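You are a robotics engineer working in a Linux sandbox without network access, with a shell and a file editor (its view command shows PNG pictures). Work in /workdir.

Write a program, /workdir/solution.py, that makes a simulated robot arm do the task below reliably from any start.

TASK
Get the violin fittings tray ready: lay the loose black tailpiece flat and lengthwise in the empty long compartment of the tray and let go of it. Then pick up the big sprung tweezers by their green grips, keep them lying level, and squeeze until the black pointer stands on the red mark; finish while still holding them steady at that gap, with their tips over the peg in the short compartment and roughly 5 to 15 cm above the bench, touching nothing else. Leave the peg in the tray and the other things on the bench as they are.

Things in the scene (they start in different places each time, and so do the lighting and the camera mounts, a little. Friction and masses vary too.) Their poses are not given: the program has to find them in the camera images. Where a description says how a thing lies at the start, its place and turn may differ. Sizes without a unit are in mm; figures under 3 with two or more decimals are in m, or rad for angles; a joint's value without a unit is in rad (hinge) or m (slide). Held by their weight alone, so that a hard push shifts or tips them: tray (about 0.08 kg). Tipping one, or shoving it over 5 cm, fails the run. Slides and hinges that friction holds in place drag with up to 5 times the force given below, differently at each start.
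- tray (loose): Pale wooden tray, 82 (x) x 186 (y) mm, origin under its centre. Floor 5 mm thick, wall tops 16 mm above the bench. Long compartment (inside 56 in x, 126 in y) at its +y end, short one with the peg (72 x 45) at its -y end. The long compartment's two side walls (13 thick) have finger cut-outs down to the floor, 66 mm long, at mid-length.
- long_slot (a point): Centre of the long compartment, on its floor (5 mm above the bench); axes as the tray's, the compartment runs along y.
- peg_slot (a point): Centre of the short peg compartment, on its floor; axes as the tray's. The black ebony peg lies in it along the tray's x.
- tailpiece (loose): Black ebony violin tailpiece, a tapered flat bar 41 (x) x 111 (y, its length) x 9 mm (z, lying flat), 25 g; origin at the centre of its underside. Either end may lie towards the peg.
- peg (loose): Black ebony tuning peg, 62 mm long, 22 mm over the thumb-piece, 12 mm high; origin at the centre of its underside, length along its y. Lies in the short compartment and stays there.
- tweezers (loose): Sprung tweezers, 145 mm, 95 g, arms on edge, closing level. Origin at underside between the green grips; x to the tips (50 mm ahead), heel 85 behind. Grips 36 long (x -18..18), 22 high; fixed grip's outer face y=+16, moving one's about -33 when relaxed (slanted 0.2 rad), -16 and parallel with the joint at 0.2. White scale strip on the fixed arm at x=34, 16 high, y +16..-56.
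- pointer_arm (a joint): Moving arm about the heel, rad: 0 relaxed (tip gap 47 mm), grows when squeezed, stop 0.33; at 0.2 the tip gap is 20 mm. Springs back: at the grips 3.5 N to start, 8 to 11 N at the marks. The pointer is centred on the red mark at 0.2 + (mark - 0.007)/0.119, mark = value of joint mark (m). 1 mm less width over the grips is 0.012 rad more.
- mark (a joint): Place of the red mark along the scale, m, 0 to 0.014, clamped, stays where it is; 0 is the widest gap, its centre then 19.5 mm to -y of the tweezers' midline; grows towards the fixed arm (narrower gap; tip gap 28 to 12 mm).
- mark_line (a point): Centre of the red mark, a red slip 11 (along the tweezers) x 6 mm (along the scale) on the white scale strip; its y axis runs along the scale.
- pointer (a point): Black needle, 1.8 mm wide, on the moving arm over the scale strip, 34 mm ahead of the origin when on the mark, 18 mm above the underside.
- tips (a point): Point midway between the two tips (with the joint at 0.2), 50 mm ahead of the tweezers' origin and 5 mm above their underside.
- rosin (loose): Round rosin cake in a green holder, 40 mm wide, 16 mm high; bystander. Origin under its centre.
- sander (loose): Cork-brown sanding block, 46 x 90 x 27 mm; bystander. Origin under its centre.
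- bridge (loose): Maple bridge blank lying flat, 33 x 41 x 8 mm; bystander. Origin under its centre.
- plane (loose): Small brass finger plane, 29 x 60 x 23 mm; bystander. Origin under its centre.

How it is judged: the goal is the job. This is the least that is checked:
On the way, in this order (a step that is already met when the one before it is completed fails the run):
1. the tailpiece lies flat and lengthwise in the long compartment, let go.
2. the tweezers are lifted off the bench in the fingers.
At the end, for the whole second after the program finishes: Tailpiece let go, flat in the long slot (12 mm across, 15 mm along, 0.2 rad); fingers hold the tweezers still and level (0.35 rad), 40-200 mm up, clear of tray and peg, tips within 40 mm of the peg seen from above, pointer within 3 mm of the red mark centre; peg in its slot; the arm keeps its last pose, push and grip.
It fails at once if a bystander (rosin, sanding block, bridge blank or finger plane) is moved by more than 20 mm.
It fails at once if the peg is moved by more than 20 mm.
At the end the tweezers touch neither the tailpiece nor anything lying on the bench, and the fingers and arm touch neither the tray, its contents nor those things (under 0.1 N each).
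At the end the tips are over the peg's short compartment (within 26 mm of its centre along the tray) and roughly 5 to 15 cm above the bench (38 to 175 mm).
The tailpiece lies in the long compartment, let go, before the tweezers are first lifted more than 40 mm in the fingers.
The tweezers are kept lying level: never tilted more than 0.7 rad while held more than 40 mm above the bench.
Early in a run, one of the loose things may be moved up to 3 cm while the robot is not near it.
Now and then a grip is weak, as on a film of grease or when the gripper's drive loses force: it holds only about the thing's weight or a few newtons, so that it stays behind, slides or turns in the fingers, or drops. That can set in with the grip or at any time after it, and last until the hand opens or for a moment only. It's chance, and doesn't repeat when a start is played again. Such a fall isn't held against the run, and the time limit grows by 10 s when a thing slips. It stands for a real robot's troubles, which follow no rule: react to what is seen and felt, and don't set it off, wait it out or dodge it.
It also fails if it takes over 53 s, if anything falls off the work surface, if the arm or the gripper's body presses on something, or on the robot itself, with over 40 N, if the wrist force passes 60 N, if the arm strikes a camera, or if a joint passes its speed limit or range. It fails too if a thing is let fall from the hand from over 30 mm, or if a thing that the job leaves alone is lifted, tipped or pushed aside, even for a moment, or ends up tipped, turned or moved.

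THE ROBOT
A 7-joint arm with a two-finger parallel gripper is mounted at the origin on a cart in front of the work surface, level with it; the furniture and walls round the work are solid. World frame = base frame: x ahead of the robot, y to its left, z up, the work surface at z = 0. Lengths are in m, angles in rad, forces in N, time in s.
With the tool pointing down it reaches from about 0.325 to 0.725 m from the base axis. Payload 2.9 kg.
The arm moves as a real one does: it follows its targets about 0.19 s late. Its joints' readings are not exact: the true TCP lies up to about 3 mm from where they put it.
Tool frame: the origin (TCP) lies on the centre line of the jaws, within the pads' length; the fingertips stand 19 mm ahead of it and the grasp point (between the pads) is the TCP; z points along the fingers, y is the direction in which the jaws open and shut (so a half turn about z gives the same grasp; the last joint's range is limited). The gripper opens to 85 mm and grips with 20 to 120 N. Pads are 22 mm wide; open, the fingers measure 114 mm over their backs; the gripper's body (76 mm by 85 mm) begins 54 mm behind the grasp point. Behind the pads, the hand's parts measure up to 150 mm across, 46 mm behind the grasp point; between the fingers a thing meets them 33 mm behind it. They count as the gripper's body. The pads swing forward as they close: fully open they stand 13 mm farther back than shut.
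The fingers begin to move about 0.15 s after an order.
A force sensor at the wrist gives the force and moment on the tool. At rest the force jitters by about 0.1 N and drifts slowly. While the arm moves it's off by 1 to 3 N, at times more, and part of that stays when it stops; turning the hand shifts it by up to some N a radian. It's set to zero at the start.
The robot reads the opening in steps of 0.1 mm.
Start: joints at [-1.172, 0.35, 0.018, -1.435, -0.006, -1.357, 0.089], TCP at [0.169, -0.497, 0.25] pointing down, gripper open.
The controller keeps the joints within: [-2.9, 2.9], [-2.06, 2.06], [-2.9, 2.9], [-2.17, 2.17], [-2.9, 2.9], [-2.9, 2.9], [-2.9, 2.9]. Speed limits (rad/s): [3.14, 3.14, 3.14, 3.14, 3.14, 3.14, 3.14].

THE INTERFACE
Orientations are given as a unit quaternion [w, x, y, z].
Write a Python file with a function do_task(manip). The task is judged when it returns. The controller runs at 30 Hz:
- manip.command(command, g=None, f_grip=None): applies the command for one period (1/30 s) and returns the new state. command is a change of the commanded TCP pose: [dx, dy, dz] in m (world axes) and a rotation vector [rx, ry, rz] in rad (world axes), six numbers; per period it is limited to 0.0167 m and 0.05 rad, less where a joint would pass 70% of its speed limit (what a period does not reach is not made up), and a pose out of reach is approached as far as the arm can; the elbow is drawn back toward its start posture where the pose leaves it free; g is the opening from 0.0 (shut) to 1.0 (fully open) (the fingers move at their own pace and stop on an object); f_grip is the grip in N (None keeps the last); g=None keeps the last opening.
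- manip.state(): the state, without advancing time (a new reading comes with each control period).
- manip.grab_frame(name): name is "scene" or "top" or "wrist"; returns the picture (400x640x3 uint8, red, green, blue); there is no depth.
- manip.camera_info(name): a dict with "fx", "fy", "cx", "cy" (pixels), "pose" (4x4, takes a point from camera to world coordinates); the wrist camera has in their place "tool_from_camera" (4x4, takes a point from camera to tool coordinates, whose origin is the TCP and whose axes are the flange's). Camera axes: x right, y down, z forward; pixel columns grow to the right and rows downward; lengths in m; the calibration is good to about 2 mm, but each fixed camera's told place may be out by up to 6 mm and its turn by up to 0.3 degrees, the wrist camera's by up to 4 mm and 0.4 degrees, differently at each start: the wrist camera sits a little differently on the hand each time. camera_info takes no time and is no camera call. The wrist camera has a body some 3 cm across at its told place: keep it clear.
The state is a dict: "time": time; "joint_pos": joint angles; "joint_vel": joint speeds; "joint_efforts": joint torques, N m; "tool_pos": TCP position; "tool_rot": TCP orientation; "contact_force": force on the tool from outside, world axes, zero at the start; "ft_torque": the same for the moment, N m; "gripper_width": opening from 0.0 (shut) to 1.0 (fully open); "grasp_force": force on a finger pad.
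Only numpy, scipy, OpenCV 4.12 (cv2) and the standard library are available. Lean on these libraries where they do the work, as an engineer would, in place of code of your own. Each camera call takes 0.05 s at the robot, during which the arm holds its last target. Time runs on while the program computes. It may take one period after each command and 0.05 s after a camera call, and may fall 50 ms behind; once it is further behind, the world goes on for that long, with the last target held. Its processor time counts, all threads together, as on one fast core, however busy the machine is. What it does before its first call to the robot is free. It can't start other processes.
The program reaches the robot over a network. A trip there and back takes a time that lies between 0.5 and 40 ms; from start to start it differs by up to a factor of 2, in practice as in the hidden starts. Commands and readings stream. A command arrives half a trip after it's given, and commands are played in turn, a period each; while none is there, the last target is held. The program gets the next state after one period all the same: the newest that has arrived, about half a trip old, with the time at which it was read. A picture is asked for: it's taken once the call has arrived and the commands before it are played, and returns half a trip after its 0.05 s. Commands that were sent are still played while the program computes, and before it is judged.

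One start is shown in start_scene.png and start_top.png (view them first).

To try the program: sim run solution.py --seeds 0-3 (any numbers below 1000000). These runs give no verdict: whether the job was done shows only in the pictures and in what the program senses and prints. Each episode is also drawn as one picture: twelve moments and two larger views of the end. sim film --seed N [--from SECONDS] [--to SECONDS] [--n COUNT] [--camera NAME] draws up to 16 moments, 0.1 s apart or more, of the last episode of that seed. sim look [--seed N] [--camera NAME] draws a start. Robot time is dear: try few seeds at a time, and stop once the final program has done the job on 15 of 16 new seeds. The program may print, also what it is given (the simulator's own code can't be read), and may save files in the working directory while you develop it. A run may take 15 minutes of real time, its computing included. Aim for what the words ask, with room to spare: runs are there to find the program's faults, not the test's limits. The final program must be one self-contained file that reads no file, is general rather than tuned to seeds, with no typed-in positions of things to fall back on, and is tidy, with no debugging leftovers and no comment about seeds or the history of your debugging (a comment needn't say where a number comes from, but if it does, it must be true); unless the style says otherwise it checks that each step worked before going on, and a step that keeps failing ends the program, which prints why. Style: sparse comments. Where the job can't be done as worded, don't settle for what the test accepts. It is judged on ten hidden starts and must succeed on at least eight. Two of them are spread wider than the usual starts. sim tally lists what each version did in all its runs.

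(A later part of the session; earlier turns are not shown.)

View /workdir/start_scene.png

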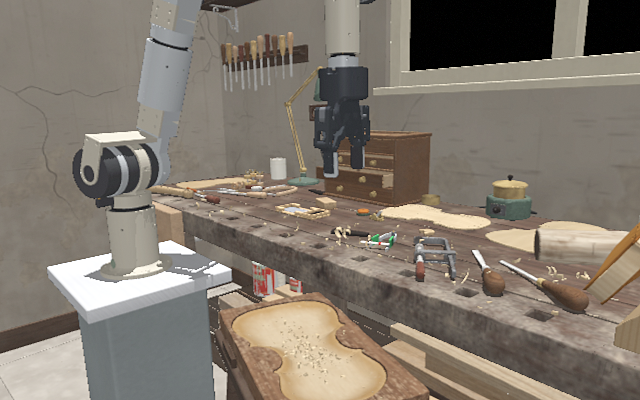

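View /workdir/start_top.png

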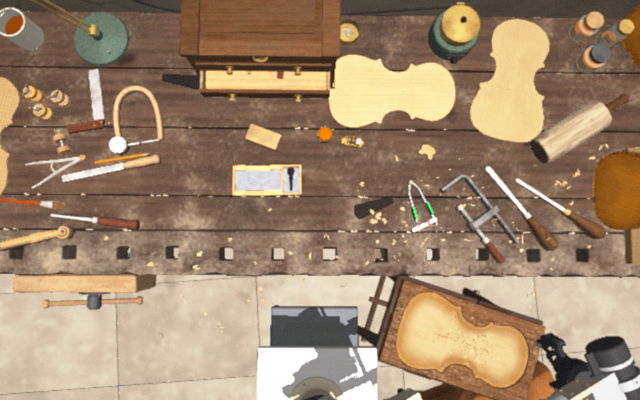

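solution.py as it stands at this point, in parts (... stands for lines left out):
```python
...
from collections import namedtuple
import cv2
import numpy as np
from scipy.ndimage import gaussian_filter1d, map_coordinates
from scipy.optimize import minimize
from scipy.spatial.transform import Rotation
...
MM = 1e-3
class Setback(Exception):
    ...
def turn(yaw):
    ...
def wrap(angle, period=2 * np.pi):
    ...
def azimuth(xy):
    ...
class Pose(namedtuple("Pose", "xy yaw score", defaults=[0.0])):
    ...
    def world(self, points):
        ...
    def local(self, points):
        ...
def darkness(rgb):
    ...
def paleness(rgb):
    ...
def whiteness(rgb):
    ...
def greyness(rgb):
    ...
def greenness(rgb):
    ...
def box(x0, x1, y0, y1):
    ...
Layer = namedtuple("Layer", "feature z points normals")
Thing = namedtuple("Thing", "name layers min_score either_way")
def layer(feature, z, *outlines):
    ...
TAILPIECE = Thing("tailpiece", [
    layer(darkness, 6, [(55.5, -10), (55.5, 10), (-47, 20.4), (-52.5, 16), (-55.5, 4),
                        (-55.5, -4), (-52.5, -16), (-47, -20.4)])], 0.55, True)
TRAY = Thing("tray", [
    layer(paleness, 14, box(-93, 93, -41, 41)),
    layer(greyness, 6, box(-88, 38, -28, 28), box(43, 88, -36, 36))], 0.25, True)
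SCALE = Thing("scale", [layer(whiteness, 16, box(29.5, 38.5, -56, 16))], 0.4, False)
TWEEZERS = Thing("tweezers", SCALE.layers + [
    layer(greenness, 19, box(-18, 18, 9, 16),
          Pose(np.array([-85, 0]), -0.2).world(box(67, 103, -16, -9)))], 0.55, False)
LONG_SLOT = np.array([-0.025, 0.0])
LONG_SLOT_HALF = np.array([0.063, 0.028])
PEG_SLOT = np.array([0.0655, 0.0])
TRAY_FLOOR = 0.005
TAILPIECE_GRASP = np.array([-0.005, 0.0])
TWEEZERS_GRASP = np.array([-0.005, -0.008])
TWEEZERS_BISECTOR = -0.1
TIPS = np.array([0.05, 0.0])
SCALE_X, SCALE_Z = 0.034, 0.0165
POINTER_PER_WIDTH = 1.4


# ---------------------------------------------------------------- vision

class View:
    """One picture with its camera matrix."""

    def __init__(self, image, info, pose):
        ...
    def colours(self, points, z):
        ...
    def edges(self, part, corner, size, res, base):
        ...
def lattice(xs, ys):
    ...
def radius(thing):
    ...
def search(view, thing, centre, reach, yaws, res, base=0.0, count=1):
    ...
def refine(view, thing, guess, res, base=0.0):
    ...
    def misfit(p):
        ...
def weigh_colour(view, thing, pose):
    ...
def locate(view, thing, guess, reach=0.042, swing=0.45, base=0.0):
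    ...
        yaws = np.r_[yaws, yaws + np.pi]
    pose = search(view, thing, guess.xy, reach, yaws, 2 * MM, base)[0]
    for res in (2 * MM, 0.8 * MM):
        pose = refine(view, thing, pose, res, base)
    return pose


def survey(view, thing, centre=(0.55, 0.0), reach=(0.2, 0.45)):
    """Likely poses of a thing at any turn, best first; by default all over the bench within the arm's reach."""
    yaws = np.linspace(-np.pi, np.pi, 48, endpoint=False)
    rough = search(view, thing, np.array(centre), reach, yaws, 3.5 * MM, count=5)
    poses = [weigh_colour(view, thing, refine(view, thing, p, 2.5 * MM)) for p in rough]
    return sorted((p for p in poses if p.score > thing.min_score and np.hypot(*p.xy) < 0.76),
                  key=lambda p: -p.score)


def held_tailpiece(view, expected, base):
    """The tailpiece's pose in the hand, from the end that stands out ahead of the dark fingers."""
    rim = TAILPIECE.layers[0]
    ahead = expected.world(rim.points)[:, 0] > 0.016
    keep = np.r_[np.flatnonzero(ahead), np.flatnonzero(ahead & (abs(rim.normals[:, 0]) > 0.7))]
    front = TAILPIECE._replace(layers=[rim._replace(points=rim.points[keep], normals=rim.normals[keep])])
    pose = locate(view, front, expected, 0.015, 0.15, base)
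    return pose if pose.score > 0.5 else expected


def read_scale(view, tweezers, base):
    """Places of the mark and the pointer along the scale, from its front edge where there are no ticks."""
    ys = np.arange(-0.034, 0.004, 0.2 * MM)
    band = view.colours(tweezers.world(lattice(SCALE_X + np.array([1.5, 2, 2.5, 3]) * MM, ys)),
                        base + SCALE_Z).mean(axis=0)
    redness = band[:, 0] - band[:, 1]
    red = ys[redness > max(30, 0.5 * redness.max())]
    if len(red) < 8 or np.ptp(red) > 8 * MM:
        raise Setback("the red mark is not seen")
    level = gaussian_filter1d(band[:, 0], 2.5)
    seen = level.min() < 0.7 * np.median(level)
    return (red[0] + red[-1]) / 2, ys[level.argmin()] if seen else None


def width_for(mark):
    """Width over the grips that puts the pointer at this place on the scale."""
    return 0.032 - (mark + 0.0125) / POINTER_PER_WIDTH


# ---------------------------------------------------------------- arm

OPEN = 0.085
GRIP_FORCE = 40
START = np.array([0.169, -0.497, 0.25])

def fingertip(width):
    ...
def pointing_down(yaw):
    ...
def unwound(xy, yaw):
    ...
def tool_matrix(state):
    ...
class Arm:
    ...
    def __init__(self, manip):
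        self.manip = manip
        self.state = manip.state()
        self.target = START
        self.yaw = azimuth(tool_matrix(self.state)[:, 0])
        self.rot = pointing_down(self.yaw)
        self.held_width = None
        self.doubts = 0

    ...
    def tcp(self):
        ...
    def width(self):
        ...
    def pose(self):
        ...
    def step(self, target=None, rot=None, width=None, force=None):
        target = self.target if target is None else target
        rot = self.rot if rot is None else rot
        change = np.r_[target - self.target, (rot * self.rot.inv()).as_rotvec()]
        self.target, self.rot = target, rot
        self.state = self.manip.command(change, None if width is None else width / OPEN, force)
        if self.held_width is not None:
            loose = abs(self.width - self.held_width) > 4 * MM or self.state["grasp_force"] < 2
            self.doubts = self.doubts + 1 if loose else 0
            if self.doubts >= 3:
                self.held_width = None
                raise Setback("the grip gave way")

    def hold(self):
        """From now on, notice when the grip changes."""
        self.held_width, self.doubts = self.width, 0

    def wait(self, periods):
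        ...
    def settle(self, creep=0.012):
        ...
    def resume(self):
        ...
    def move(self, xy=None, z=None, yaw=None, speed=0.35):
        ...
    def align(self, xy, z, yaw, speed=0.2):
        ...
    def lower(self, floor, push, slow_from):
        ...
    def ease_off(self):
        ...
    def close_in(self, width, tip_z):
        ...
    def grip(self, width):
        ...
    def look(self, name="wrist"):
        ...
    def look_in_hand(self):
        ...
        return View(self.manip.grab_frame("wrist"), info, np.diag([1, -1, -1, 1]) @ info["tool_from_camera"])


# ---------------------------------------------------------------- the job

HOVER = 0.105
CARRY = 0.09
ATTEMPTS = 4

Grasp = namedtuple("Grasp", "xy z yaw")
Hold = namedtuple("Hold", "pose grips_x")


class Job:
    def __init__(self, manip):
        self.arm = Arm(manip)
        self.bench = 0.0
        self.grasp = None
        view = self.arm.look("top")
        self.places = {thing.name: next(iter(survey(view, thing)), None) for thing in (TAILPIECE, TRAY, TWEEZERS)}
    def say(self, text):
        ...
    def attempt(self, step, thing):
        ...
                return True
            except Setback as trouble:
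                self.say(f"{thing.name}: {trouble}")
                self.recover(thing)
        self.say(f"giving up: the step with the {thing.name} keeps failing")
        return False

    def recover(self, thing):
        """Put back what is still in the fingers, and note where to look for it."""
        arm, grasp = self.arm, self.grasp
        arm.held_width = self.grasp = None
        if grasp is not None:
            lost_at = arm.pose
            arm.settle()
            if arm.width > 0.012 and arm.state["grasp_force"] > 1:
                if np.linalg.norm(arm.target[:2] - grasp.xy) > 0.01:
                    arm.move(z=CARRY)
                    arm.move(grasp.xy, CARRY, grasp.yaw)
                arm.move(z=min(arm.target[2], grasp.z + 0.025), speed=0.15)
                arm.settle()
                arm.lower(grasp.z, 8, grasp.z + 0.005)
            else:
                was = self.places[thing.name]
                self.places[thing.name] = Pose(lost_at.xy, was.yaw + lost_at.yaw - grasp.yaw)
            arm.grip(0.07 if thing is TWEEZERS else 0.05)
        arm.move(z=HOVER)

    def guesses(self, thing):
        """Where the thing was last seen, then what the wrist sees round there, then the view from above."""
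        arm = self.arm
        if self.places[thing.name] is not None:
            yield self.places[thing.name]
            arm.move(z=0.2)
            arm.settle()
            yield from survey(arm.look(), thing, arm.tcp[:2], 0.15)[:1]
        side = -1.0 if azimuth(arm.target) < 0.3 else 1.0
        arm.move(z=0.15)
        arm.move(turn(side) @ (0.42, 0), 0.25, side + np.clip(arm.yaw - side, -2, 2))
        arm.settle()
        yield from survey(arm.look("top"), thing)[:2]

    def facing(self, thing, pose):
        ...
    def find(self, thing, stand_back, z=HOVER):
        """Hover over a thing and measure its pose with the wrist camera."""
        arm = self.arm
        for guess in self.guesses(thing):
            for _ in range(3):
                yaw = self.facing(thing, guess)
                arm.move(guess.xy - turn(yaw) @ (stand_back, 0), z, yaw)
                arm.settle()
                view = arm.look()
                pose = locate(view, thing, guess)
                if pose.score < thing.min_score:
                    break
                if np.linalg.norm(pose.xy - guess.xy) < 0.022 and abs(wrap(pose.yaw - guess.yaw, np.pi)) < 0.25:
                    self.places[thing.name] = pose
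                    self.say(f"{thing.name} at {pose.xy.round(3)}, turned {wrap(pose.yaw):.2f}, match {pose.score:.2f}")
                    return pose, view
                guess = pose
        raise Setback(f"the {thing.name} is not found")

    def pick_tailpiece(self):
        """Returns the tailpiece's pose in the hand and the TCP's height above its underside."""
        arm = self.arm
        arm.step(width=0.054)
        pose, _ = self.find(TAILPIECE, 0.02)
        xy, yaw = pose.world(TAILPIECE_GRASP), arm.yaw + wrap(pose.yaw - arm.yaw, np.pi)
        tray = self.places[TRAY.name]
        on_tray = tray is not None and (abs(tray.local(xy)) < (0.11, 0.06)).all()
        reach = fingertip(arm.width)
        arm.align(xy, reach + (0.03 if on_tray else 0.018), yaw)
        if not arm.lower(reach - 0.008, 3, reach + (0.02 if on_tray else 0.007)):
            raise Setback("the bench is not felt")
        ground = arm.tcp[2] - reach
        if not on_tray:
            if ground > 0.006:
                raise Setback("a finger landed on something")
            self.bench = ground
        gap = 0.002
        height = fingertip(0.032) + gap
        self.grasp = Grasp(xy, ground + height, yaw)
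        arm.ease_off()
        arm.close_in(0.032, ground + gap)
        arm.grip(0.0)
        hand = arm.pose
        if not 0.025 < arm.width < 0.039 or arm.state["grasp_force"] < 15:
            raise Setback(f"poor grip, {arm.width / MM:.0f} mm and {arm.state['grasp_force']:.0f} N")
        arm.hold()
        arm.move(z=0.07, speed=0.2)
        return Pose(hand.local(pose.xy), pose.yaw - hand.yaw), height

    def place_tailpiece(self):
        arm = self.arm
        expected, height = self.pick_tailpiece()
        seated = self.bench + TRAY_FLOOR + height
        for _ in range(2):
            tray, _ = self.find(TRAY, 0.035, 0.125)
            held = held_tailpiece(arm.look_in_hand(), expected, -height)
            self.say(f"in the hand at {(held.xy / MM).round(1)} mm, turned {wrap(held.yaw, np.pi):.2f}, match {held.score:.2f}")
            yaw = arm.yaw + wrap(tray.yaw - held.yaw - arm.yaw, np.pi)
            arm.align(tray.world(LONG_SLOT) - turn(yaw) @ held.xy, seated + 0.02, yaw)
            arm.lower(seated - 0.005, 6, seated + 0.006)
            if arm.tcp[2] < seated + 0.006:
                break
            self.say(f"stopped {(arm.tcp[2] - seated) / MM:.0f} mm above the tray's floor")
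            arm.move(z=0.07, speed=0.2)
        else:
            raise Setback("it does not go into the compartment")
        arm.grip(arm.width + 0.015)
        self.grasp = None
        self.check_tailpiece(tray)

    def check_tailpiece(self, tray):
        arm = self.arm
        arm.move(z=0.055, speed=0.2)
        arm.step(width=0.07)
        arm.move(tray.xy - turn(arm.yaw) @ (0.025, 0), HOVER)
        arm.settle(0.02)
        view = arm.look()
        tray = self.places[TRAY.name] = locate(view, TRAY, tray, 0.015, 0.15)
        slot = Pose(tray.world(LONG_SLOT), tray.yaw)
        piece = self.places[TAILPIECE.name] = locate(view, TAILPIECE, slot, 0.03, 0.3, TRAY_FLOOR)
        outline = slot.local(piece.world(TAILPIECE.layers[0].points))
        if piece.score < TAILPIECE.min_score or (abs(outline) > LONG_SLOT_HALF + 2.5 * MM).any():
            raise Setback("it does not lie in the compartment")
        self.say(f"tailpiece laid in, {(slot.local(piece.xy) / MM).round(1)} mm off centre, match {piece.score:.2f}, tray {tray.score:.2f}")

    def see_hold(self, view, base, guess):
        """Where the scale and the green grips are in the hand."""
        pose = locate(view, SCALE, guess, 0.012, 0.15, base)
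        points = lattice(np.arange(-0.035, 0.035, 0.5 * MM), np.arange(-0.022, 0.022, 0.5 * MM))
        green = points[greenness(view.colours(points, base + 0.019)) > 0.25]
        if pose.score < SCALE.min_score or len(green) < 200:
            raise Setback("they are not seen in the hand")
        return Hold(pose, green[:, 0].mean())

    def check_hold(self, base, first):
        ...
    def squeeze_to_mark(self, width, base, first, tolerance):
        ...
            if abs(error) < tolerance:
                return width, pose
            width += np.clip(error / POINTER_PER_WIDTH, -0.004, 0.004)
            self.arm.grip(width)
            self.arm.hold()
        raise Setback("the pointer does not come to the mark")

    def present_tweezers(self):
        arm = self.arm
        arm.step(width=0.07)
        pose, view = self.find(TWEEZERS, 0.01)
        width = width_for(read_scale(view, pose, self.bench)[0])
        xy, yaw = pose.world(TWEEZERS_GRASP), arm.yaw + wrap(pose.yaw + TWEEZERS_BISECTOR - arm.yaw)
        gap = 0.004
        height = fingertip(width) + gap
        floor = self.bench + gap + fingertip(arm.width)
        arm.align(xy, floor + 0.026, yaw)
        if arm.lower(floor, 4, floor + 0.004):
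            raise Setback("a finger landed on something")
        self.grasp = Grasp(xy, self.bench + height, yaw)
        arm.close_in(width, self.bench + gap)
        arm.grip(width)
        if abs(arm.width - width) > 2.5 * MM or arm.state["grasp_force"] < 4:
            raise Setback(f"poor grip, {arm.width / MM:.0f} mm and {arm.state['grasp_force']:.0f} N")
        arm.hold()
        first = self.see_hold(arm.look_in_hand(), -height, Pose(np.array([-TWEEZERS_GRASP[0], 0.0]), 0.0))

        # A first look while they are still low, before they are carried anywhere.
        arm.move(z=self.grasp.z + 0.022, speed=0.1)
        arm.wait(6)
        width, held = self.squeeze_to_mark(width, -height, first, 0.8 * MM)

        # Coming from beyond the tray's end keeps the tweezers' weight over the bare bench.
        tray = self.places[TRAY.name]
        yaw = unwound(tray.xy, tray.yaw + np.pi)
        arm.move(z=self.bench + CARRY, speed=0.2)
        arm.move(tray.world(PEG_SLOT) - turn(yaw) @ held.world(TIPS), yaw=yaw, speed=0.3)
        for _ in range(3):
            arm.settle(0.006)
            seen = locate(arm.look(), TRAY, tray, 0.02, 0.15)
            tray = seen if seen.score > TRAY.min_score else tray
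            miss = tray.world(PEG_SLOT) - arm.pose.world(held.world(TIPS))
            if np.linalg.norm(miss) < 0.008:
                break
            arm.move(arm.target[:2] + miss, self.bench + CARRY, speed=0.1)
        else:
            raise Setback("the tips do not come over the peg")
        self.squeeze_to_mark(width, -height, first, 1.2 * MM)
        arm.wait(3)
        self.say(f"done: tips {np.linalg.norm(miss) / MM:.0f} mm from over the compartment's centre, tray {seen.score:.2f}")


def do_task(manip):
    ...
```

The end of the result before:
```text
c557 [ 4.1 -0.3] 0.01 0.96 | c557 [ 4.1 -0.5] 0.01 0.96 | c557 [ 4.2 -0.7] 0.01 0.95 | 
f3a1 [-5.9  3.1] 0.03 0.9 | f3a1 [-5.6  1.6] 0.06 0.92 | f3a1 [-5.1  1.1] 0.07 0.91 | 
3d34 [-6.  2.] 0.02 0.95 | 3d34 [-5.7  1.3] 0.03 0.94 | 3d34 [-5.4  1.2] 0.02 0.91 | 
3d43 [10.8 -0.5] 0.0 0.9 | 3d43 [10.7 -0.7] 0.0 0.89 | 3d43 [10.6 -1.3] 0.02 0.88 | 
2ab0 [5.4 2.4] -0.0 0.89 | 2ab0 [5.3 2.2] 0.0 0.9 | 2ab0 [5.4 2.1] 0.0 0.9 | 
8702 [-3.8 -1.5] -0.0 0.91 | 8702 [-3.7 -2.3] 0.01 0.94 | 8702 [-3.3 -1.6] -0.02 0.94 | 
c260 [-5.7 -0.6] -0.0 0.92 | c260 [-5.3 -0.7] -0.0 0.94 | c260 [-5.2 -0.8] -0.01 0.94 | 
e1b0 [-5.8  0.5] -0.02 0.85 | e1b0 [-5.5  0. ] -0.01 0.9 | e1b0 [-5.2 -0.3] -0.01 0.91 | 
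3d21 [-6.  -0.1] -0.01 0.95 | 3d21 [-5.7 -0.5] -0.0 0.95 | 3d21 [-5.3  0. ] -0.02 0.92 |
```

```bash
cd /workdir; cat > inj.py <<'E'


_plain = do_task
def do_task(m):
    st = dict(g=1.0, n=0, up=None, left=0, done=set())
    class W:
        def __getattr__(s, k): return getattr(m, k)
        def command(s, c, g=None, f=None):
            if g is not None: st['g'] = g
            x = m.state()
            kind = 0 if st['g'] == 0 else 1
            if x['grasp_force'] > 4 and x['tool_pos'][2] > .06 and kind not in st['done']:
                st['n'] += 1
                if st['n'] == DELAY[kind]:
                    st['done'].add(kind); st['left'] = 10; st['n'] = 0; print('DROP', kind, x['time'], x['tool_pos'])
            if st['left']:
                st['left'] -= 1
                return m.command(c, 0.62 if st['left'] else st['g'], f)
            return m.command(c, g, f)
    _plain(W())
E
(cat solution.py; echo "DELAY=(12,40)"; cat inj.py rec.py) > dev.py; sim run dev.py --seeds 5;(cat solution.py; echo "DELAY=(42,62)"; cat inj.py rec.py) > dev.py; sim run dev.py --seeds 7
```

```text
seed 5: ran (37.23 s, 1.19 s of it while the program computed)
  peaks (forces smoothed over 0.04 s; joint_speed as a share of its limit): {'wrist_N': 19.82, 'joint_speed': 0.42}
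  printed:
      3.3 s  tailpiece at [ 0.41  -0.165], turned 1.07, match 0.86
    DROP 0 6.8833 [ 0.43924294 -0.15127143  0.07783465]
      7.2 s  tailpiece: the grip gave way
     10.1 s  tailpiece at [ 0.474 -0.108], turned 0.82, match 0.63
     15.4 s  tray at [0.626 0.292], turned -1.70, match 0.45
     15.4 s  in the hand at [-5.4  0.2] mm, turned -0.02, match 0.86
     18.8 s  tailpiece laid in, [1.2 3. ] mm off centre, match 0.95, tray 0.63
     20.9 s  tweezers at [ 0.532 -0.071], turned -1.00, match 0.77
     23.9 s  shift 0.2 mm, pointer -0.1 mm, match 0.81, grip 32.2 mm 9.3 N
    DROP 1 25.6083 [0.57812517 0.04320894 0.09421806]
     25.9 s  tweezers: the grip gave way
     30.7 s  tweezers at [0.58  0.126], turned 1.12, match 0.88
     33.7 s  shift 0.0 mm, pointer -0.9 mm, match 0.89, grip 32.3 mm 9.3 N
     34.1 s  shift 0.2 mm, pointer +0.0 mm, match 0.88, grip 31.7 mm 9.6 N
     35.8 s  shift 0.1 mm, pointer +0.0 mm, match 0.88, grip 31.7 mm 9.6 N
     35.9 s  done: tips 7 mm from over the compartment's centre, tray 0.43
    tag e5ab
seed 5 drawn, picture: /workdir/pics/film_14_5.png
1 run
seed 7: ran (43.18 s, 1.09 s of it while the program computed)
  peaks (forces smoothed over 0.04 s; joint_speed as a share of its limit): {'wrist_N': 18.65, 'joint_speed': 0.2}
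  printed:
      3.5 s  tailpiece at [ 0.445 -0.072], turned -2.61, match 0.93
    DROP 0 8.2583 [0.45486684 0.25284022 0.12681531]
      8.4 s  tray at [0.457 0.29 ], turned -1.72, match 0.38
      8.4 s  in the hand at [-4.3  0.8] mm, turned 0.02, match 0.96
      8.6 s  tailpiece: the grip gave way
     11.1 s  tailpiece at [0.457 0.274], turned -1.71, match 0.81
     14.8 s  tray at [0.452 0.282], turned -1.72, match 0.45
     14.8 s  in the hand at [-4.8  1. ] mm, turned -0.01, match 0.87
     16.6 s  tailpiece: the grip gave way
     18.7 s  tailpiece at [0.478 0.305], turned -1.74, match 0.90
     23.2 s  tray at [0.461 0.282], turned -1.77, match 0.41
     23.2 s  in the hand at [-3.2  1.2] mm, turned 0.01, match 0.92
     26.8 s  tailpiece laid in, [0.9 0.2] mm off centre, match 0.96, tray 0.73
     29.0 s  tweezers at [ 0.497 -0.199], turned 1.23, match 0.78
     32.1 s  shift 0.5 mm, pointer +0.0 mm, match 0.83, grip 29.2 mm 10.9 N
    DROP 1 34.5167 [0.43778862 0.16630925 0.09067223]
     34.6 s  shift 0.2 mm, pointer +0.0 mm, match 0.85, grip 29.2 mm 10.9 N
     34.8 s  tweezers: the grip gave way
     36.7 s  tweezers at [0.422 0.161], turned 1.54, match 0.56
     39.8 s  shift 0.5 mm, pointer +4.4 mm, match 0.74, grip 27.2 mm 13.2 N
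     40.1 s  shift 0.3 mm, pointer -1.6 mm, match 0.74, grip 30.2 mm 11.2 N
     40.5 s  shift 0.3 mm, pointer +0.2 mm, match 0.71, grip 29.2 mm 11.8 N
     41.7 s  shift 0.5 mm, pointer +0.1 mm, match 0.72, grip 29.2 mm 11.8 N
     41.9 s  done: tips 1 mm from over the compartment's centre, tray 0.37
    tag 4492
seed 7 drawn, picture: /workdir/pics/film_15_7.png
1 run
```

```bash
cd /workdir; python3 -c "
import pickle,cv2,numpy as np
S=pickle.load(open('d/r_4492.pkl','rb'))['shots'][1:]
S2=pickle.load(open('d/r_e5ab.pkl','rb'))['shots'][1:]
I=[cv2.putText(s[1][:,160:480].copy(),'%.1f'%s[2]['time'],(5,20),0,.7,(255,255,0),2) for s in S[3:]+S2[1:3]+S2[-9:-5]]
while len(I)%6:I.append(I[0]*0)
cv2.imwrite('d/a.png',np.vstack([np.hstack(I[i:i+6]) for i in range(0,len(I),6)])[:,:,::-1])
L=pickle.load(open('d/r_4492.pkl','rb'))
for c,g,f,s in L['log']:
    if 16<s['time']<17: print('%.2f'%s['time'],round(c[2]*1e3,1),g,(s['tool_pos']*1e3).round(1),s['contact_force'].round(1),round(s['gripper_width']*85,1),round(s['grasp_force'],1))
"
```

View /workdir/d/a.png

```text
16.02 0.0 None [456.  313.5  46.2] [-1.9 -0.2 -0.2] 29.0 33.9
16.05 0.0 None [456.5 313.   45.9] [-1.6 -0.6 -0.1] 29.0 33.9
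16.08 -1.7 None [456.9 312.7  45.7] [-1.5 -0.7 -0.2] 29.0 33.9
16.12 -1.7 None [457.2 312.3  45.5] [-1.4 -0.3 -0. ] 29.0 33.9
16.15 -1.7 None [457.6 312.   45.2] [-1.3 -0.2  0.1] 29.0 33.9
16.18 -1.7 None [457.9 311.9  44.7] [-1.4 -0.3 -0.1] 29.0 33.9
16.22 -1.7 None [458.3 311.8  44. ] [-1.5 -0.5 -0.5] 29.0 33.9
16.25 -1.7 None [458.6 311.9  43.1] [-1.5 -0.3 -0.5] 29.0 33.9
16.28 -1.7 None [459. 312.  42.] [-1.3 -0.2 -0.6] 29.0 33.9
16.32 -1.7 None [459.4 312.2  40.9] [-1.5 -0.4 -0.6] 29.0 33.9
16.35 -1.7 None [459.8 312.4  39.7] [-1.6 -0.6 -1. ] 29.0 33.9
16.38 -0.7 None [460.2 312.5  38.4] [-1.3 -0.3 -0.2] 29.0 33.9
16.42 -0.7 None [460.7 312.6  37.1] [-1.2 -0.4 -0.1] 29.0 33.9
16.45 -0.7 None [461.  312.5  35.8] [-0.9 -0.6  0.8] 29.0 34.2
16.48 -0.7 None [460.9 312.2  34.4] [-1.  -0.7  1.6] 28.9 32.6
16.52 -0.7 None [460.8 311.9  33.1] [-1.  -0.3  0.5] 24.9 0.0
16.55 -0.7 None [460.3 311.7  32.4] [-11.4  -1.3  18.1] 19.5 8.6
16.58 6.7 None [460.7 312.3  32.5] [-5.3 -1.  25.5] 14.2 13.5
16.62 0.0 None [460.3 313.   32.5] [-4.5 -1.7 18. ] 8.8 9.1
16.65 0.0 None [459.6 313.8  32.4] [-3.8 -1.8 17. ] 3.5 8.3
16.68 0.0 None [458.9 314.6  32.3] [-3.1 -2.5 14.6] 0.5 7.4
16.72 0.0 None [458.9 314.9  32.3] [-2.8 -2.  11.8] 0.1 6.0
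16.75 0.0 None [458.9 314.9  32.3] [-2.2 -1.3 12.5] 0.1 6.5
16.78 0.0 None [458.9 314.8  32.3] [-3.8  0.8 13.7] 0.1 7.0
16.82 0.0 None [458.9 314.9  32.3] [-1.6 -1.6 12.2] 0.1 6.2
16.85 0.0 0.5882352941176471 [458.9 314.9  32.3] [-1.7 -1.4 11.7] 0.1 5.9
16.88 0.0 None [458.9 314.9  32.3] [-1.9 -0.5 11.7] 0.1 6.0
16.92 0.0 None [458.9 314.9  32.3] [-1.8 -0.8 11.2] 0.1 5.8
16.95 0.0 None [458.9 314.8  32.3] [-1.8 -0.3 11.1] 0.1 5.7
16.98 0.0 None [458.8 314.9  32.3] [-0.9 -0.3 10.4] 0.6 5.2
```

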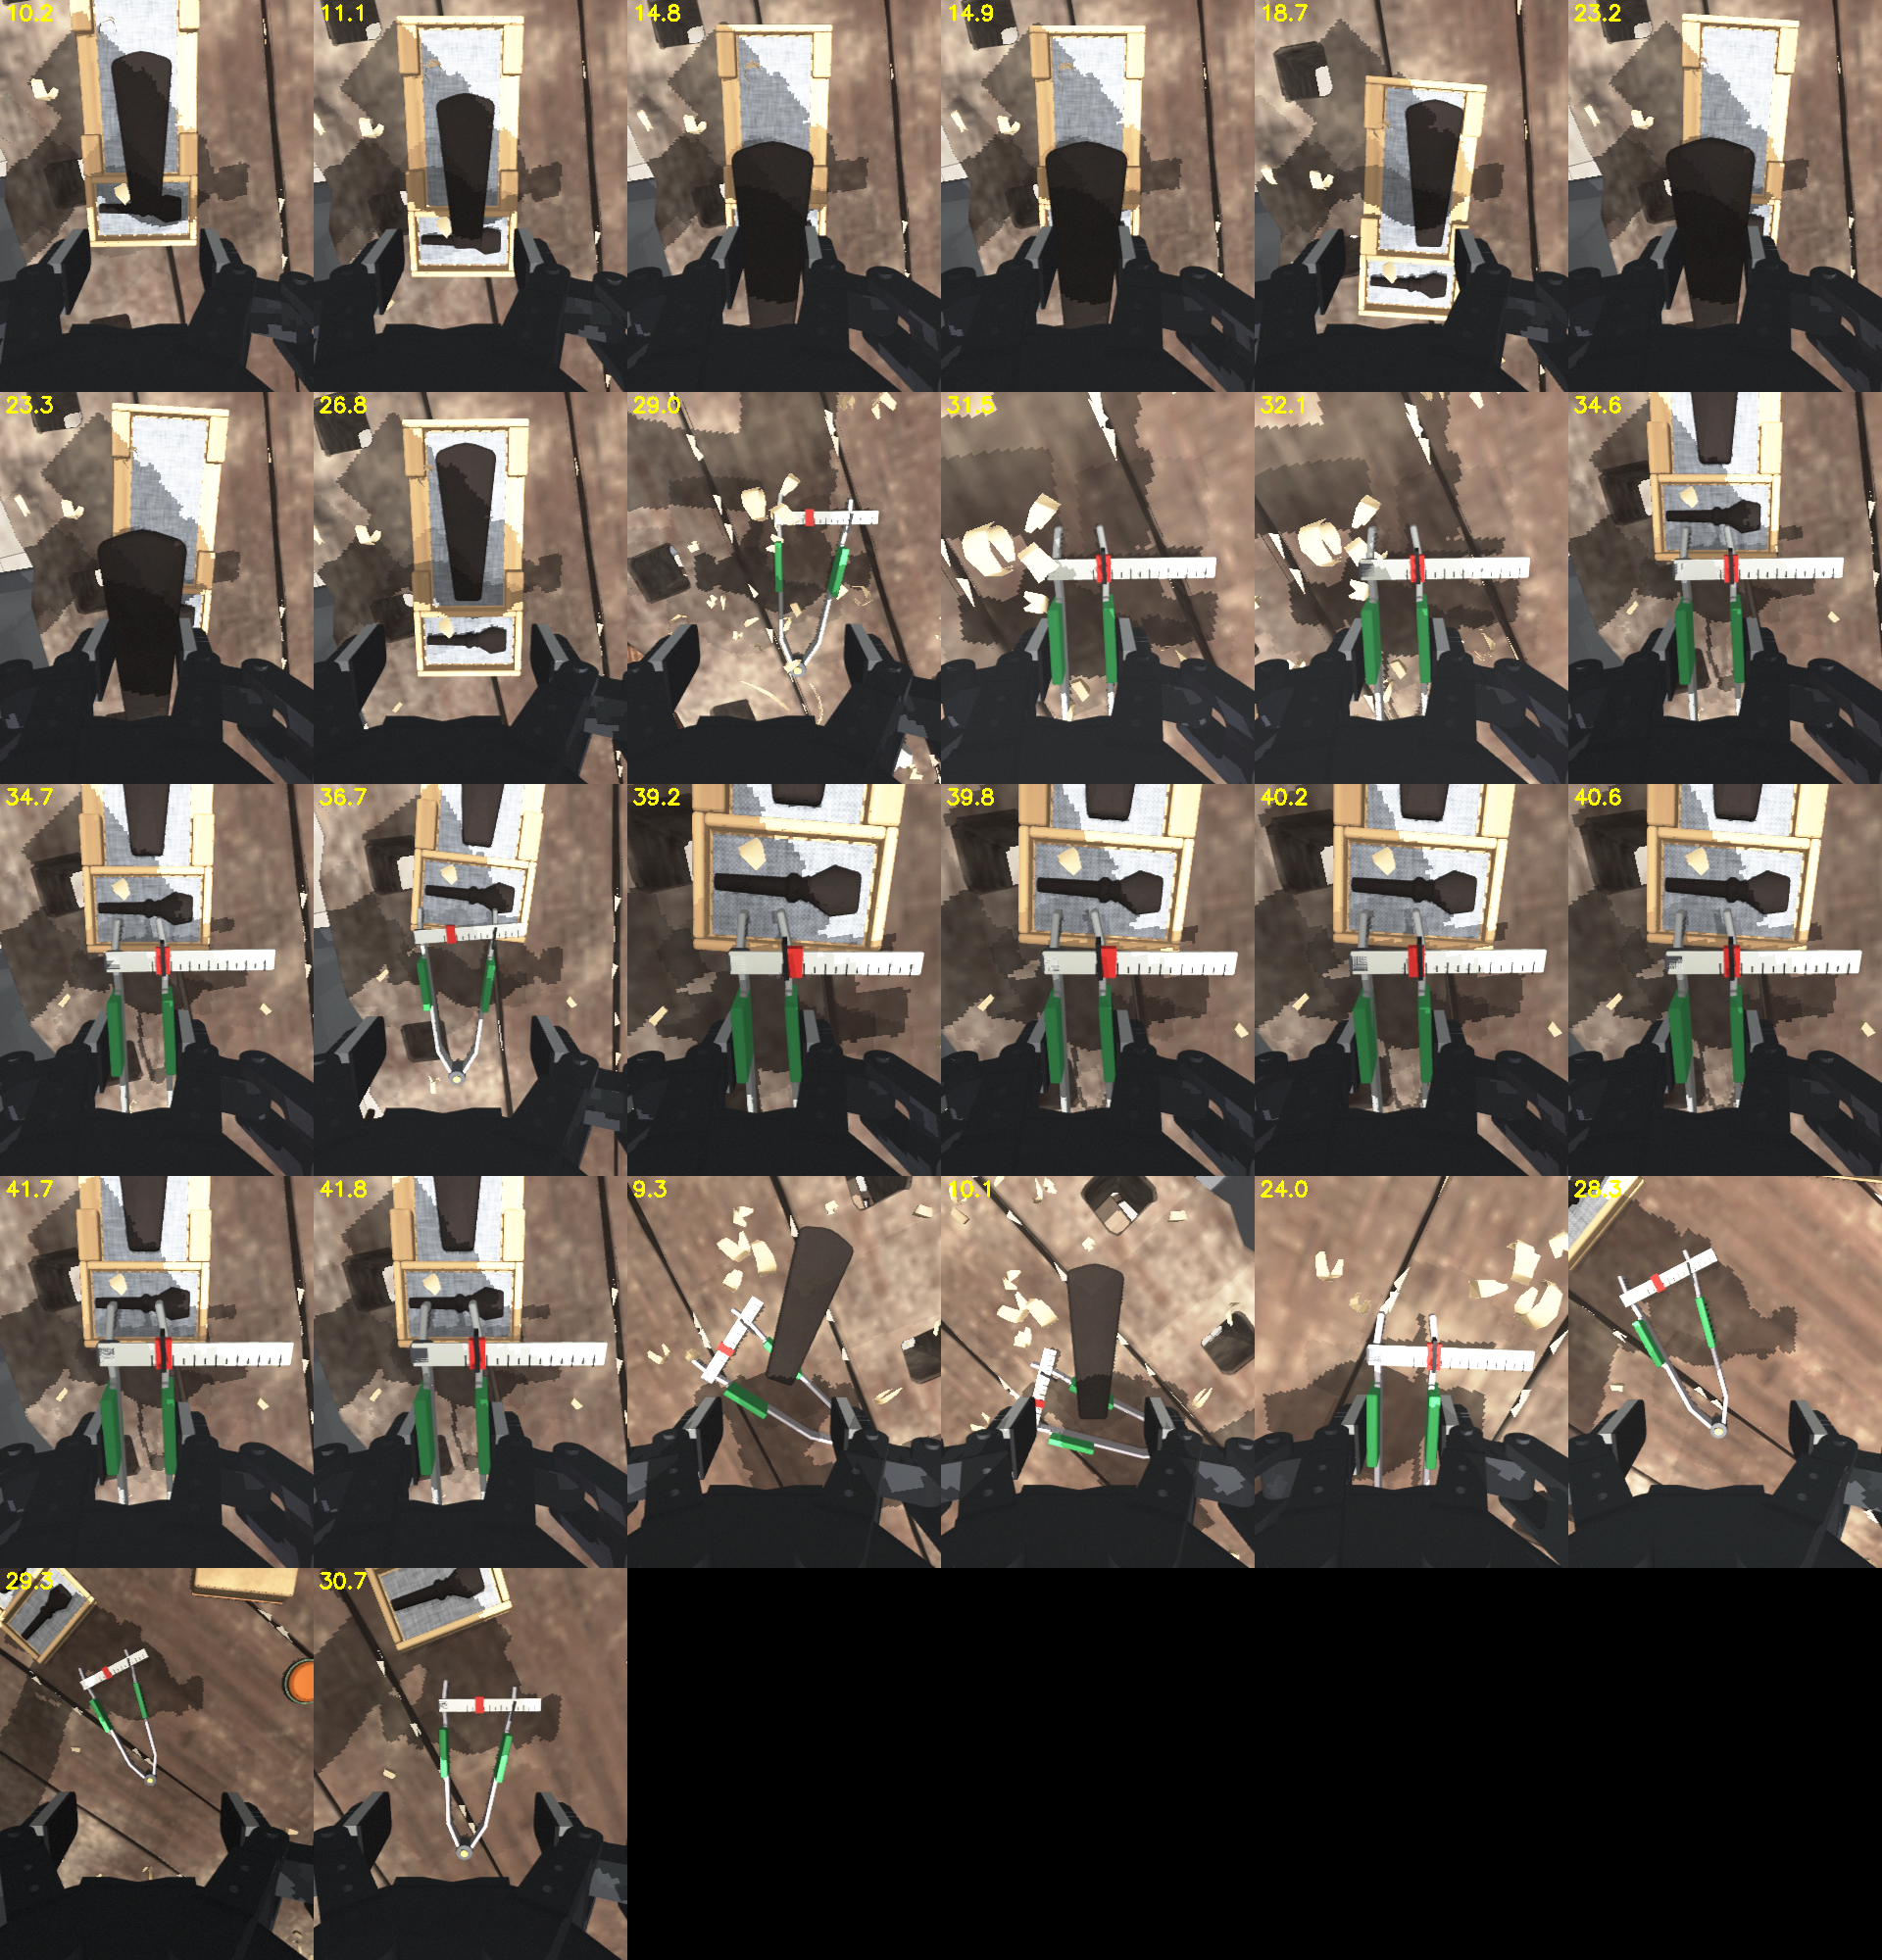

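```bash
cd /workdir; python3 - <<'E'
s=open('solution.py').read()
def R(a,b):
    global s
    assert s.count(a)==1,a
    s=s.replace(a,b)
R('''        self.held_width = None
        self.doubts = 0
''','''        self.ordered_width = self.width
        self.guard = None
        self.doubts = 0
''')
R('''        if self.held_width is not None:
            loose = abs(self.width - self.held_width) > 4 * MM or self.state["grasp_force"] < 2
            self.doubts = self.doubts + 1 if loose else 0
            if self.doubts >= 3:
                self.held_width = None
                raise Setback("the grip gave way")

    def hold(self):
        """From now on, notice when the grip changes."""
        self.held_width, self.doubts = self.width, 0
''','''        if width is not None:
            self.ordered_width = width
        self.doubts = 0 if self.guard is None or self.guard() else self.doubts + 1
        if self.doubts >= 3:
            self.guard = None
            raise Setback("the grip gave way")

    def loaded(self):
        """Whether anything is between the pads, however weakly held."""
        return self.width > 0.012 and (self.state["grasp_force"] > 0.5 or self.width > self.ordered_width + 3 * MM)

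    def hold(self):
        """From now on, notice when the grip changes."""
        width = self.width
        self.guard = lambda: self.loaded() and abs(self.width - width) < 4 * MM
''')
R('''        self.held_width = None
        self.step(width=width)''','''        self.guard = None
        self.step(width=width)''')
a=s.index("    def recover(");b=s.index("    def guesses(")
s=s[:a]+'''    def recover(self, thing):
        """Put back what is still in the fingers, or note where it fell."""
        arm, grasp = self.arm, self.grasp
        self.grasp = None
        if grasp is not None:
            arm.guard = arm.loaded
            try:
                arm.wait(6)
                if np.linalg.norm(arm.target[:2] - grasp.xy) > 0.01:
                    arm.move(z=0.115, speed=0.2)
                    arm.move(grasp.xy, yaw=grasp.yaw)
                    arm.settle(0.03)
                arm.lower(grasp.z, 8, grasp.z + 0.005)
            except Setback:
                was = self.places[thing.name]
                self.places[thing.name] = Pose(arm.pose.xy, was.yaw + arm.pose.yaw - grasp.yaw)
            arm.grip(TWEEZERS_OPENING if thing is TWEEZERS else TAILPIECE_OPENING)
        arm.move(z=HOVER)

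'''+s[b:]
R("ATTEMPTS = 4\n","TAILPIECE_OPENING = 0.054\nTWEEZERS_OPENING = 0.07\nATTEMPTS = 4\n")
R("arm.step(width=0.054)","arm.step(width=TAILPIECE_OPENING)")
s=s.replace("arm.step(width=0.07)","arm.step(width=TWEEZERS_OPENING)")
R('''    return pose if pose.score > 0.5 else expected
''','''    if pose.score < 0.6:
        raise Setback("it has turned or slid in the fingers")
    return pose
''')
R('''                pose = locate(view, thing, guess)
                if pose.score < thing.min_score:
                    break
''','''                pose = locate(view, thing, guess)
                if pose.score < thing.min_score:
                    # A thing that has fallen may lie propped up on another.
                    pose = locate(view, thing, guess, base=0.011)
                if pose.score < thing.min_score:
                    break
''')
R('''                    self.say(f"{thing.name} at {pose.xy.round(3)}, turned {wrap(pose.yaw):.2f}, match {pose.score:.2f}")
''','''                    self.say(f"{thing.name} found at {pose.xy.round(3)}, turned {wrap(pose.yaw):.2f}")
''')
R('''            self.say(f"in the hand at {(held.xy / MM).round(1)} mm, turned {wrap(held.yaw, np.pi):.2f}, match {held.score:.2f}")
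''','')
R(''', match {piece.score:.2f}, tray {tray.score:.2f}")''','")')
a=s.index("    def see_hold(");b=s.index("    def present_tweezers(")
s=s[:a]+'''    def squeeze_to_mark(self, base, first, tolerance):
        """Check that the tweezers sit as they first did and trim the gap; returns their pose in the hand."""
        arm = self.arm
        for _ in range(5):
            view = arm.look_in_hand()
            now = held_tweezers(view, first.pose, base)
            shift = max(abs(now.pose.xy[0] - first.pose.xy[0]), abs(now.grips_x - first.grips_x).min())
            if shift > 3 * MM:
                raise Setback(f"they shifted {shift / MM:.1f} mm in the fingers")
            mark, pointer = read_scale(view, now.pose, base)
            if mark is None or pointer is None:
                raise Setback("the scale cannot be read")
            if abs(pointer - mark) < tolerance:
                self.say(f"pointer {(pointer - mark) / MM:+.1f} mm from the mark")
                return now.pose
            arm.grip(arm.ordered_width + np.clip((pointer - mark) / POINTER_PER_WIDTH, -0.004, 0.004))
            arm.hold()
        raise Setback("the pointer does not come to the mark")

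'''+s[b:]
R('''def read_scale(''','''Hold = namedtuple("Hold", "pose grips_x")


def held_tweezers(view, expected, base):
    """Where the scale and the two green grips appear in the hand; tilting or sliding moves them."""
    pose = locate(view, SCALE, expected, 0.012, 0.15, base)
    grips = []
    for side in (-1, 1):
        points = lattice(np.arange(-35, 35, 0.5), side * np.arange(2, 24, 0.5)) * MM
        grips.append(points[greenness(view.colours(points, base + 0.019)) > 0.3][:, 0])
    if pose.score < SCALE.min_score or min(map(len, grips)) < 100:
        raise Setback("they are not seen in the hand")
    return Hold(pose, np.array([np.median(xs) for xs in grips]))


def read_scale(''')
R('''Hold = namedtuple("Hold", "pose grips_x")


class Job''','''

class Job''')
R('''    if len(red) < 8 or np.ptp(red) > 8 * MM:
        raise Setback("the red mark is not seen")
    level = gaussian_filter1d(band[:, 0], 2.5)
    seen = level.min() < 0.7 * np.median(level)
    return (red[0] + red[-1]) / 2, ys[level.argmin()] if seen else None
''','''    mark = (red[0] + red[-1]) / 2 if len(red) >= 8 and np.ptp(red) < 8 * MM else None
    level = gaussian_filter1d(band[:, 0], 2.5)
    pointer = ys[level.argmin()] if level.min() < 0.7 * np.median(level) else None
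    return mark, pointer
''')
R('''"""Places of the mark and the pointer along the scale, from its front edge where there are no ticks."""''','''"""Places of mark and pointer along the scale (None if unseen), read along its tick-free front edge."""''')
R('''def width_for(mark):
    """Width over the grips that puts the pointer at this place on the scale."""
    return 0.032 - (mark + 0.0125) / POINTER_PER_WIDTH


''','')
R('''        width = width_for(read_scale(view, pose, self.bench)[0])
''','''        mark, _ = read_scale(view, pose, self.bench)
        width = PARALLEL_WIDTH
        if mark is not None:
            width -= np.clip(mark - PARALLEL_POINTER, -0.007, 0.007) / POINTER_PER_WIDTH
''')
R("POINTER_PER_WIDTH = 1.4\n","PARALLEL_WIDTH, PARALLEL_POINTER = 0.032, -0.0125\nPOINTER_PER_WIDTH = 1.4\n")
R("self.see_hold(arm.look_in_hand(), -height, Pose(np.array([-TWEEZERS_GRASP[0], 0.0]), 0.0))","held_tweezers(arm.look_in_hand(), Pose(np.array([-TWEEZERS_GRASP[0], 0.0]), 0.0), -height)")
R("width, held = self.squeeze_to_mark(width, -height, first, 0.8 * MM)","held = self.squeeze_to_mark(-height, first, 0.8 * MM)")
R("self.squeeze_to_mark(width, -height, first, 1.2 * MM)","self.squeeze_to_mark(-height, first, 1.2 * MM)")
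R(''', tray {seen.score:.2f}")''','")')
R("reach=(0.2, 0.45)","reach=(0.2, 0.5)")
R('''    def present_tweezers(self):
        arm = self.arm
''','''    def pick_tweezers(self):
        """Returns how they sit in the hand and the TCP's height above their underside."""
        arm = self.arm
''')
R('''        first = held_tweezers(arm.look_in_hand(), Pose(np.array([-TWEEZERS_GRASP[0], 0.0]), 0.0), -height)

''','''        return held_tweezers(arm.look_in_hand(), Pose(np.array([-TWEEZERS_GRASP[0], 0.0]), 0.0), -height), height

    def present_tweezers(self):
        arm = self.arm
        first, height = self.pick_tweezers()

''')
open('solution.py','w').write(s)
E
python3 - <<'E'
import pickle,glob
from solution import *
for f in glob.glob('d/r_*.pkl'):
    S=pickle.load(open(f,'rb'))['shots'];first=None;o=[]
    for n,im,s,i in S[5:]:
        if 4<s['grasp_force']<16:
            v=View(im,i,np.diag([1,-1,-1,1])@i['tool_from_camera'])
            try:h=held_tweezers(v,Pose(np.array([.005,0]),0),-.022)
            except Setback: o.append('X');continue
            if s['tool_pos'][2]<.03 or first is None:first=h
            o.append(tuple((np.r_[h.pose.xy[0]-first.pose.xy[0],h.grips_x-first.grips_x]*1e3).round(1).tolist()))
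    print(f,o[-4:])
E
sim run solution.py --seeds 100-107
```

```text
d/r_4492.pkl [(0.2, 0.0, 0.0), (0.1, 0.0, 0.0), (0.1, 0.0, -1.5), (0.1, 0.0, -1.5)]
d/r_c260.pkl [(0.3, 0.5, 0.0), (-0.1, 0.5, 0.0), (0.1, 0.5, 0.0), (0.1, 0.5, 0.0)]
d/r_c557.pkl [(0.1, 0.0, -1.0), (-0.1, 0.0, -0.5), (-0.1, 0.0, -1.5), (-0.1, 0.0, -0.5)]
d/r_f3a1.pkl [(0.0, 0.0, 0.0), (-0.0, 0.0, 1.0), (-0.1, 0.0, 1.0), (-0.0, 0.0, 0.5)]
d/r_e1b0.pkl [(-0.2, 0.0, -0.5), (0.2, 0.0, -0.5), (0.2, 0.5, 0.5), (0.2, 0.5, 0.5)]
d/r_2ab0.pkl [(-0.0, 0.0, 0.5), (-0.1, 0.0, 0.5), (0.0, 0.5, -0.5), (0.1, 0.5, -0.5)]
d/r_e5ab.pkl [(-0.0, -0.5, 0.0), (-0.1, -0.5, -0.5), (0.0, -0.5, -0.5), (-0.1, -0.5, -0.5)]
d/r_3d34.pkl [(0.0, 0.0, 0.0), (-0.2, 0.0, 0.5), (-0.5, 0.0, 0.5), (-0.5, 0.0, 0.5)]
d/r_8702.pkl [(0.0, 0.0, 0.0), (0.1, 0.0, 0.0), (-0.3, -0.5, -1.0), (-0.4, -0.5, -1.0)]
d/r_3d21.pkl [(0.0, 0.0, 0.0), (-0.1, -0.5, -0.5), (-0.2, -0.5, -0.5), (-0.1, -0.5, -1.0)]
d/r_159c.pkl [(0.0, 0.0, 0.0), (0.2, 0.5, -1.0), (-0.0, 0.0, -1.5), (-0.0, 0.0, -1.0)]
d/r_3d43.pkl [(-0.0, 0.0, 0.0), (-0.1, 0.0, 0.0), (0.0, 0.0, 1.0), (-0.1, 0.0, 1.0)]
seed 100: ran (23.16 s, 1.12 s of it while the program computed)
  peaks (forces smoothed over 0.04 s; joint_speed as a share of its limit): {'wrist_N': 19.08, 'joint_speed': 0.56}
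  printed:
      3.5 s  tailpiece found at [ 0.451 -0.127], turned 0.56
      8.6 s  tray found at [0.456 0.256], turned -1.85
     11.8 s  tailpiece laid in, [1.6 1.9] mm off centre
     15.6 s  tweezers found at [ 0.56 -0.03], turned -0.16
     19.0 s  pointer +0.3 mm from the mark
     21.7 s  pointer +0.5 mm from the mark
     21.9 s  done: tips 7 mm from over the compartment's centre
seed 101: ran (22.4 s, 1.08 s of it while the program computed)
  peaks (forces smoothed over 0.04 s; joint_speed as a share of its limit): {'wrist_N': 14.28, 'joint_speed': 0.57}
  printed:
      3.1 s  tailpiece found at [ 0.474 -0.283], turned -0.86
      8.7 s  tray found at [0.487 0.264], turned -1.51
     12.0 s  tailpiece laid in, [0.7 0.6] mm off centre
     15.3 s  tweezers found at [ 0.419 -0.095], turned 1.15
     18.8 s  pointer +0.1 mm from the mark
     20.9 s  pointer +0.0 mm from the mark
     21.1 s  done: tips 4 mm from over the compartment's centre
seed 102: ran (23.61 s, 1.14 s of it while the program computed)
  peaks (forces smoothed over 0.04 s; joint_speed as a share of its limit): {'wrist_N': 15.28, 'joint_speed': 0.55}
  printed:
      4.1 s  tailpiece found at [0.574 0.012], turned -0.51
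      9.2 s  tray found at [0.474 0.299], turned -1.69
     12.4 s  tailpiece laid in, [2.6 0.2] mm off centre
     15.1 s  tweezers found at [ 0.409 -0.346], turned -1.53
     18.2 s  pointer -0.8 mm from the mark
     22.1 s  pointer -0.7 mm from the mark
     22.3 s  done: tips 3 mm from over the compartment's centre
seed 103: ran (24.22 s, 1.03 s of it while the program computed)
  peaks (forces smoothed over 0.04 s; joint_speed as a share of its limit): {'wrist_N': 14.32, 'joint_speed': 0.56}
  printed:
      4.4 s  tailpiece found at [0.521 0.095], turned -0.01
      9.5 s  tray found at [0.561 0.258], turned -1.35
     12.8 s  tailpiece laid in, [0.1 0.6] mm off centre
     16.3 s  tweezers found at [ 0.394 -0.306], turned 1.36
     19.8 s  pointer +0.2 mm from the mark
     22.8 s  pointer +0.0 mm from the mark
     22.9 s  done: tips 6 mm from over the compartment's centre
seed 104: ran (21.6 s, 1.0 s of it while the program computed)
  peaks (forces smoothed over 0.04 s; joint_speed as a share of its limit): {'wrist_N': 16.92, 'joint_speed': 0.5}
  printed:
      3.0 s  tailpiece found at [ 0.431 -0.327], turned -0.20
      8.7 s  tray found at [0.529 0.229], turned -1.78
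     12.5 s  tailpiece laid in, [-3.2 -1.3] mm off centre
     15.1 s  tweezers found at [ 0.577 -0.051], turned 2.11
     18.1 s  pointer -0.8 mm from the mark
     20.1 s  pointer -0.7 mm from the mark
     20.3 s  done: tips 2 mm from over the compartment's centre
seed 105: ran (24.55 s, 1.09 s of it while the program computed)
  peaks (forces smoothed over 0.04 s; joint_speed as a share of its limit): {'wrist_N': 15.67, 'joint_speed': 0.35}
  printed:
      3.7 s  tailpiece found at [ 0.443 -0.088], turned 2.00
      9.0 s  tray found at [0.46  0.332], turned -1.55
     12.3 s  tailpiece laid in, [-0.8  0.9] mm off centre
     15.3 s  tweezers found at [ 0.448 -0.245], turned -2.78
     18.4 s  pointer -0.5 mm from the mark
     23.1 s  pointer -0.5 mm from the mark
     23.2 s  done: tips 4 mm from over the compartment's centre
seed 106: ran (23.3 s, 1.22 s of it while the program computed)
  peaks (forces smoothed over 0.04 s; joint_speed as a share of its limit): {'wrist_N': 14.93, 'joint_speed': 0.56}
  printed:
      3.7 s  tailpiece found at [ 0.594 -0.194], turned -1.63
      9.4 s  tray found at [0.475 0.324], turned -1.58
     12.7 s  tailpiece laid in, [2.1 1.3] mm off centre
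     15.9 s  tweezers found at [ 0.487 -0.084], turned 0.72
     19.4 s  pointer +0.2 mm from the mark
     21.8 s  pointer +0.2 mm from the mark
     22.0 s  done: tips 2 mm from over the compartment's centre
seed 107: ran (21.76 s, 1.16 s of it while the program computed)
  peaks (forces smoothed over 0.04 s; joint_speed as a share of its limit): {'wrist_N': 19.21, 'joint_speed': 0.56}
  printed:
      3.1 s  tailpiece found at [ 0.41  -0.279], turned 0.93
      8.6 s  tray found at [0.544 0.195], turned -1.42
     12.0 s  tailpiece laid in, [1.4 1.2] mm off centre
     13.9 s  tweezers found at [ 0.506 -0.078], turned -0.41
     17.0 s  pointer -0.4 mm from the mark
     20.3 s  pointer -0.5 mm from the mark
     20.4 s  done: tips 1 mm from over the compartment's centre
seed 100 drawn, picture: /workdir/pics/film_23_100.png
seed 101 drawn, picture: /workdir/pics/film_23_101.png
seed 102 drawn, picture: /workdir/pics/film_23_102.png
seed 103 drawn, picture: /workdir/pics/film_23_103.png
seed 104 drawn, picture: /workdir/pics/film_23_104.png
seed 105 drawn, picture: /workdir/pics/film_23_105.png
seed 106 drawn, picture: /workdir/pics/film_23_106.png
seed 107 drawn, picture: /workdir/pics/film_23_107.png
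8 run
```

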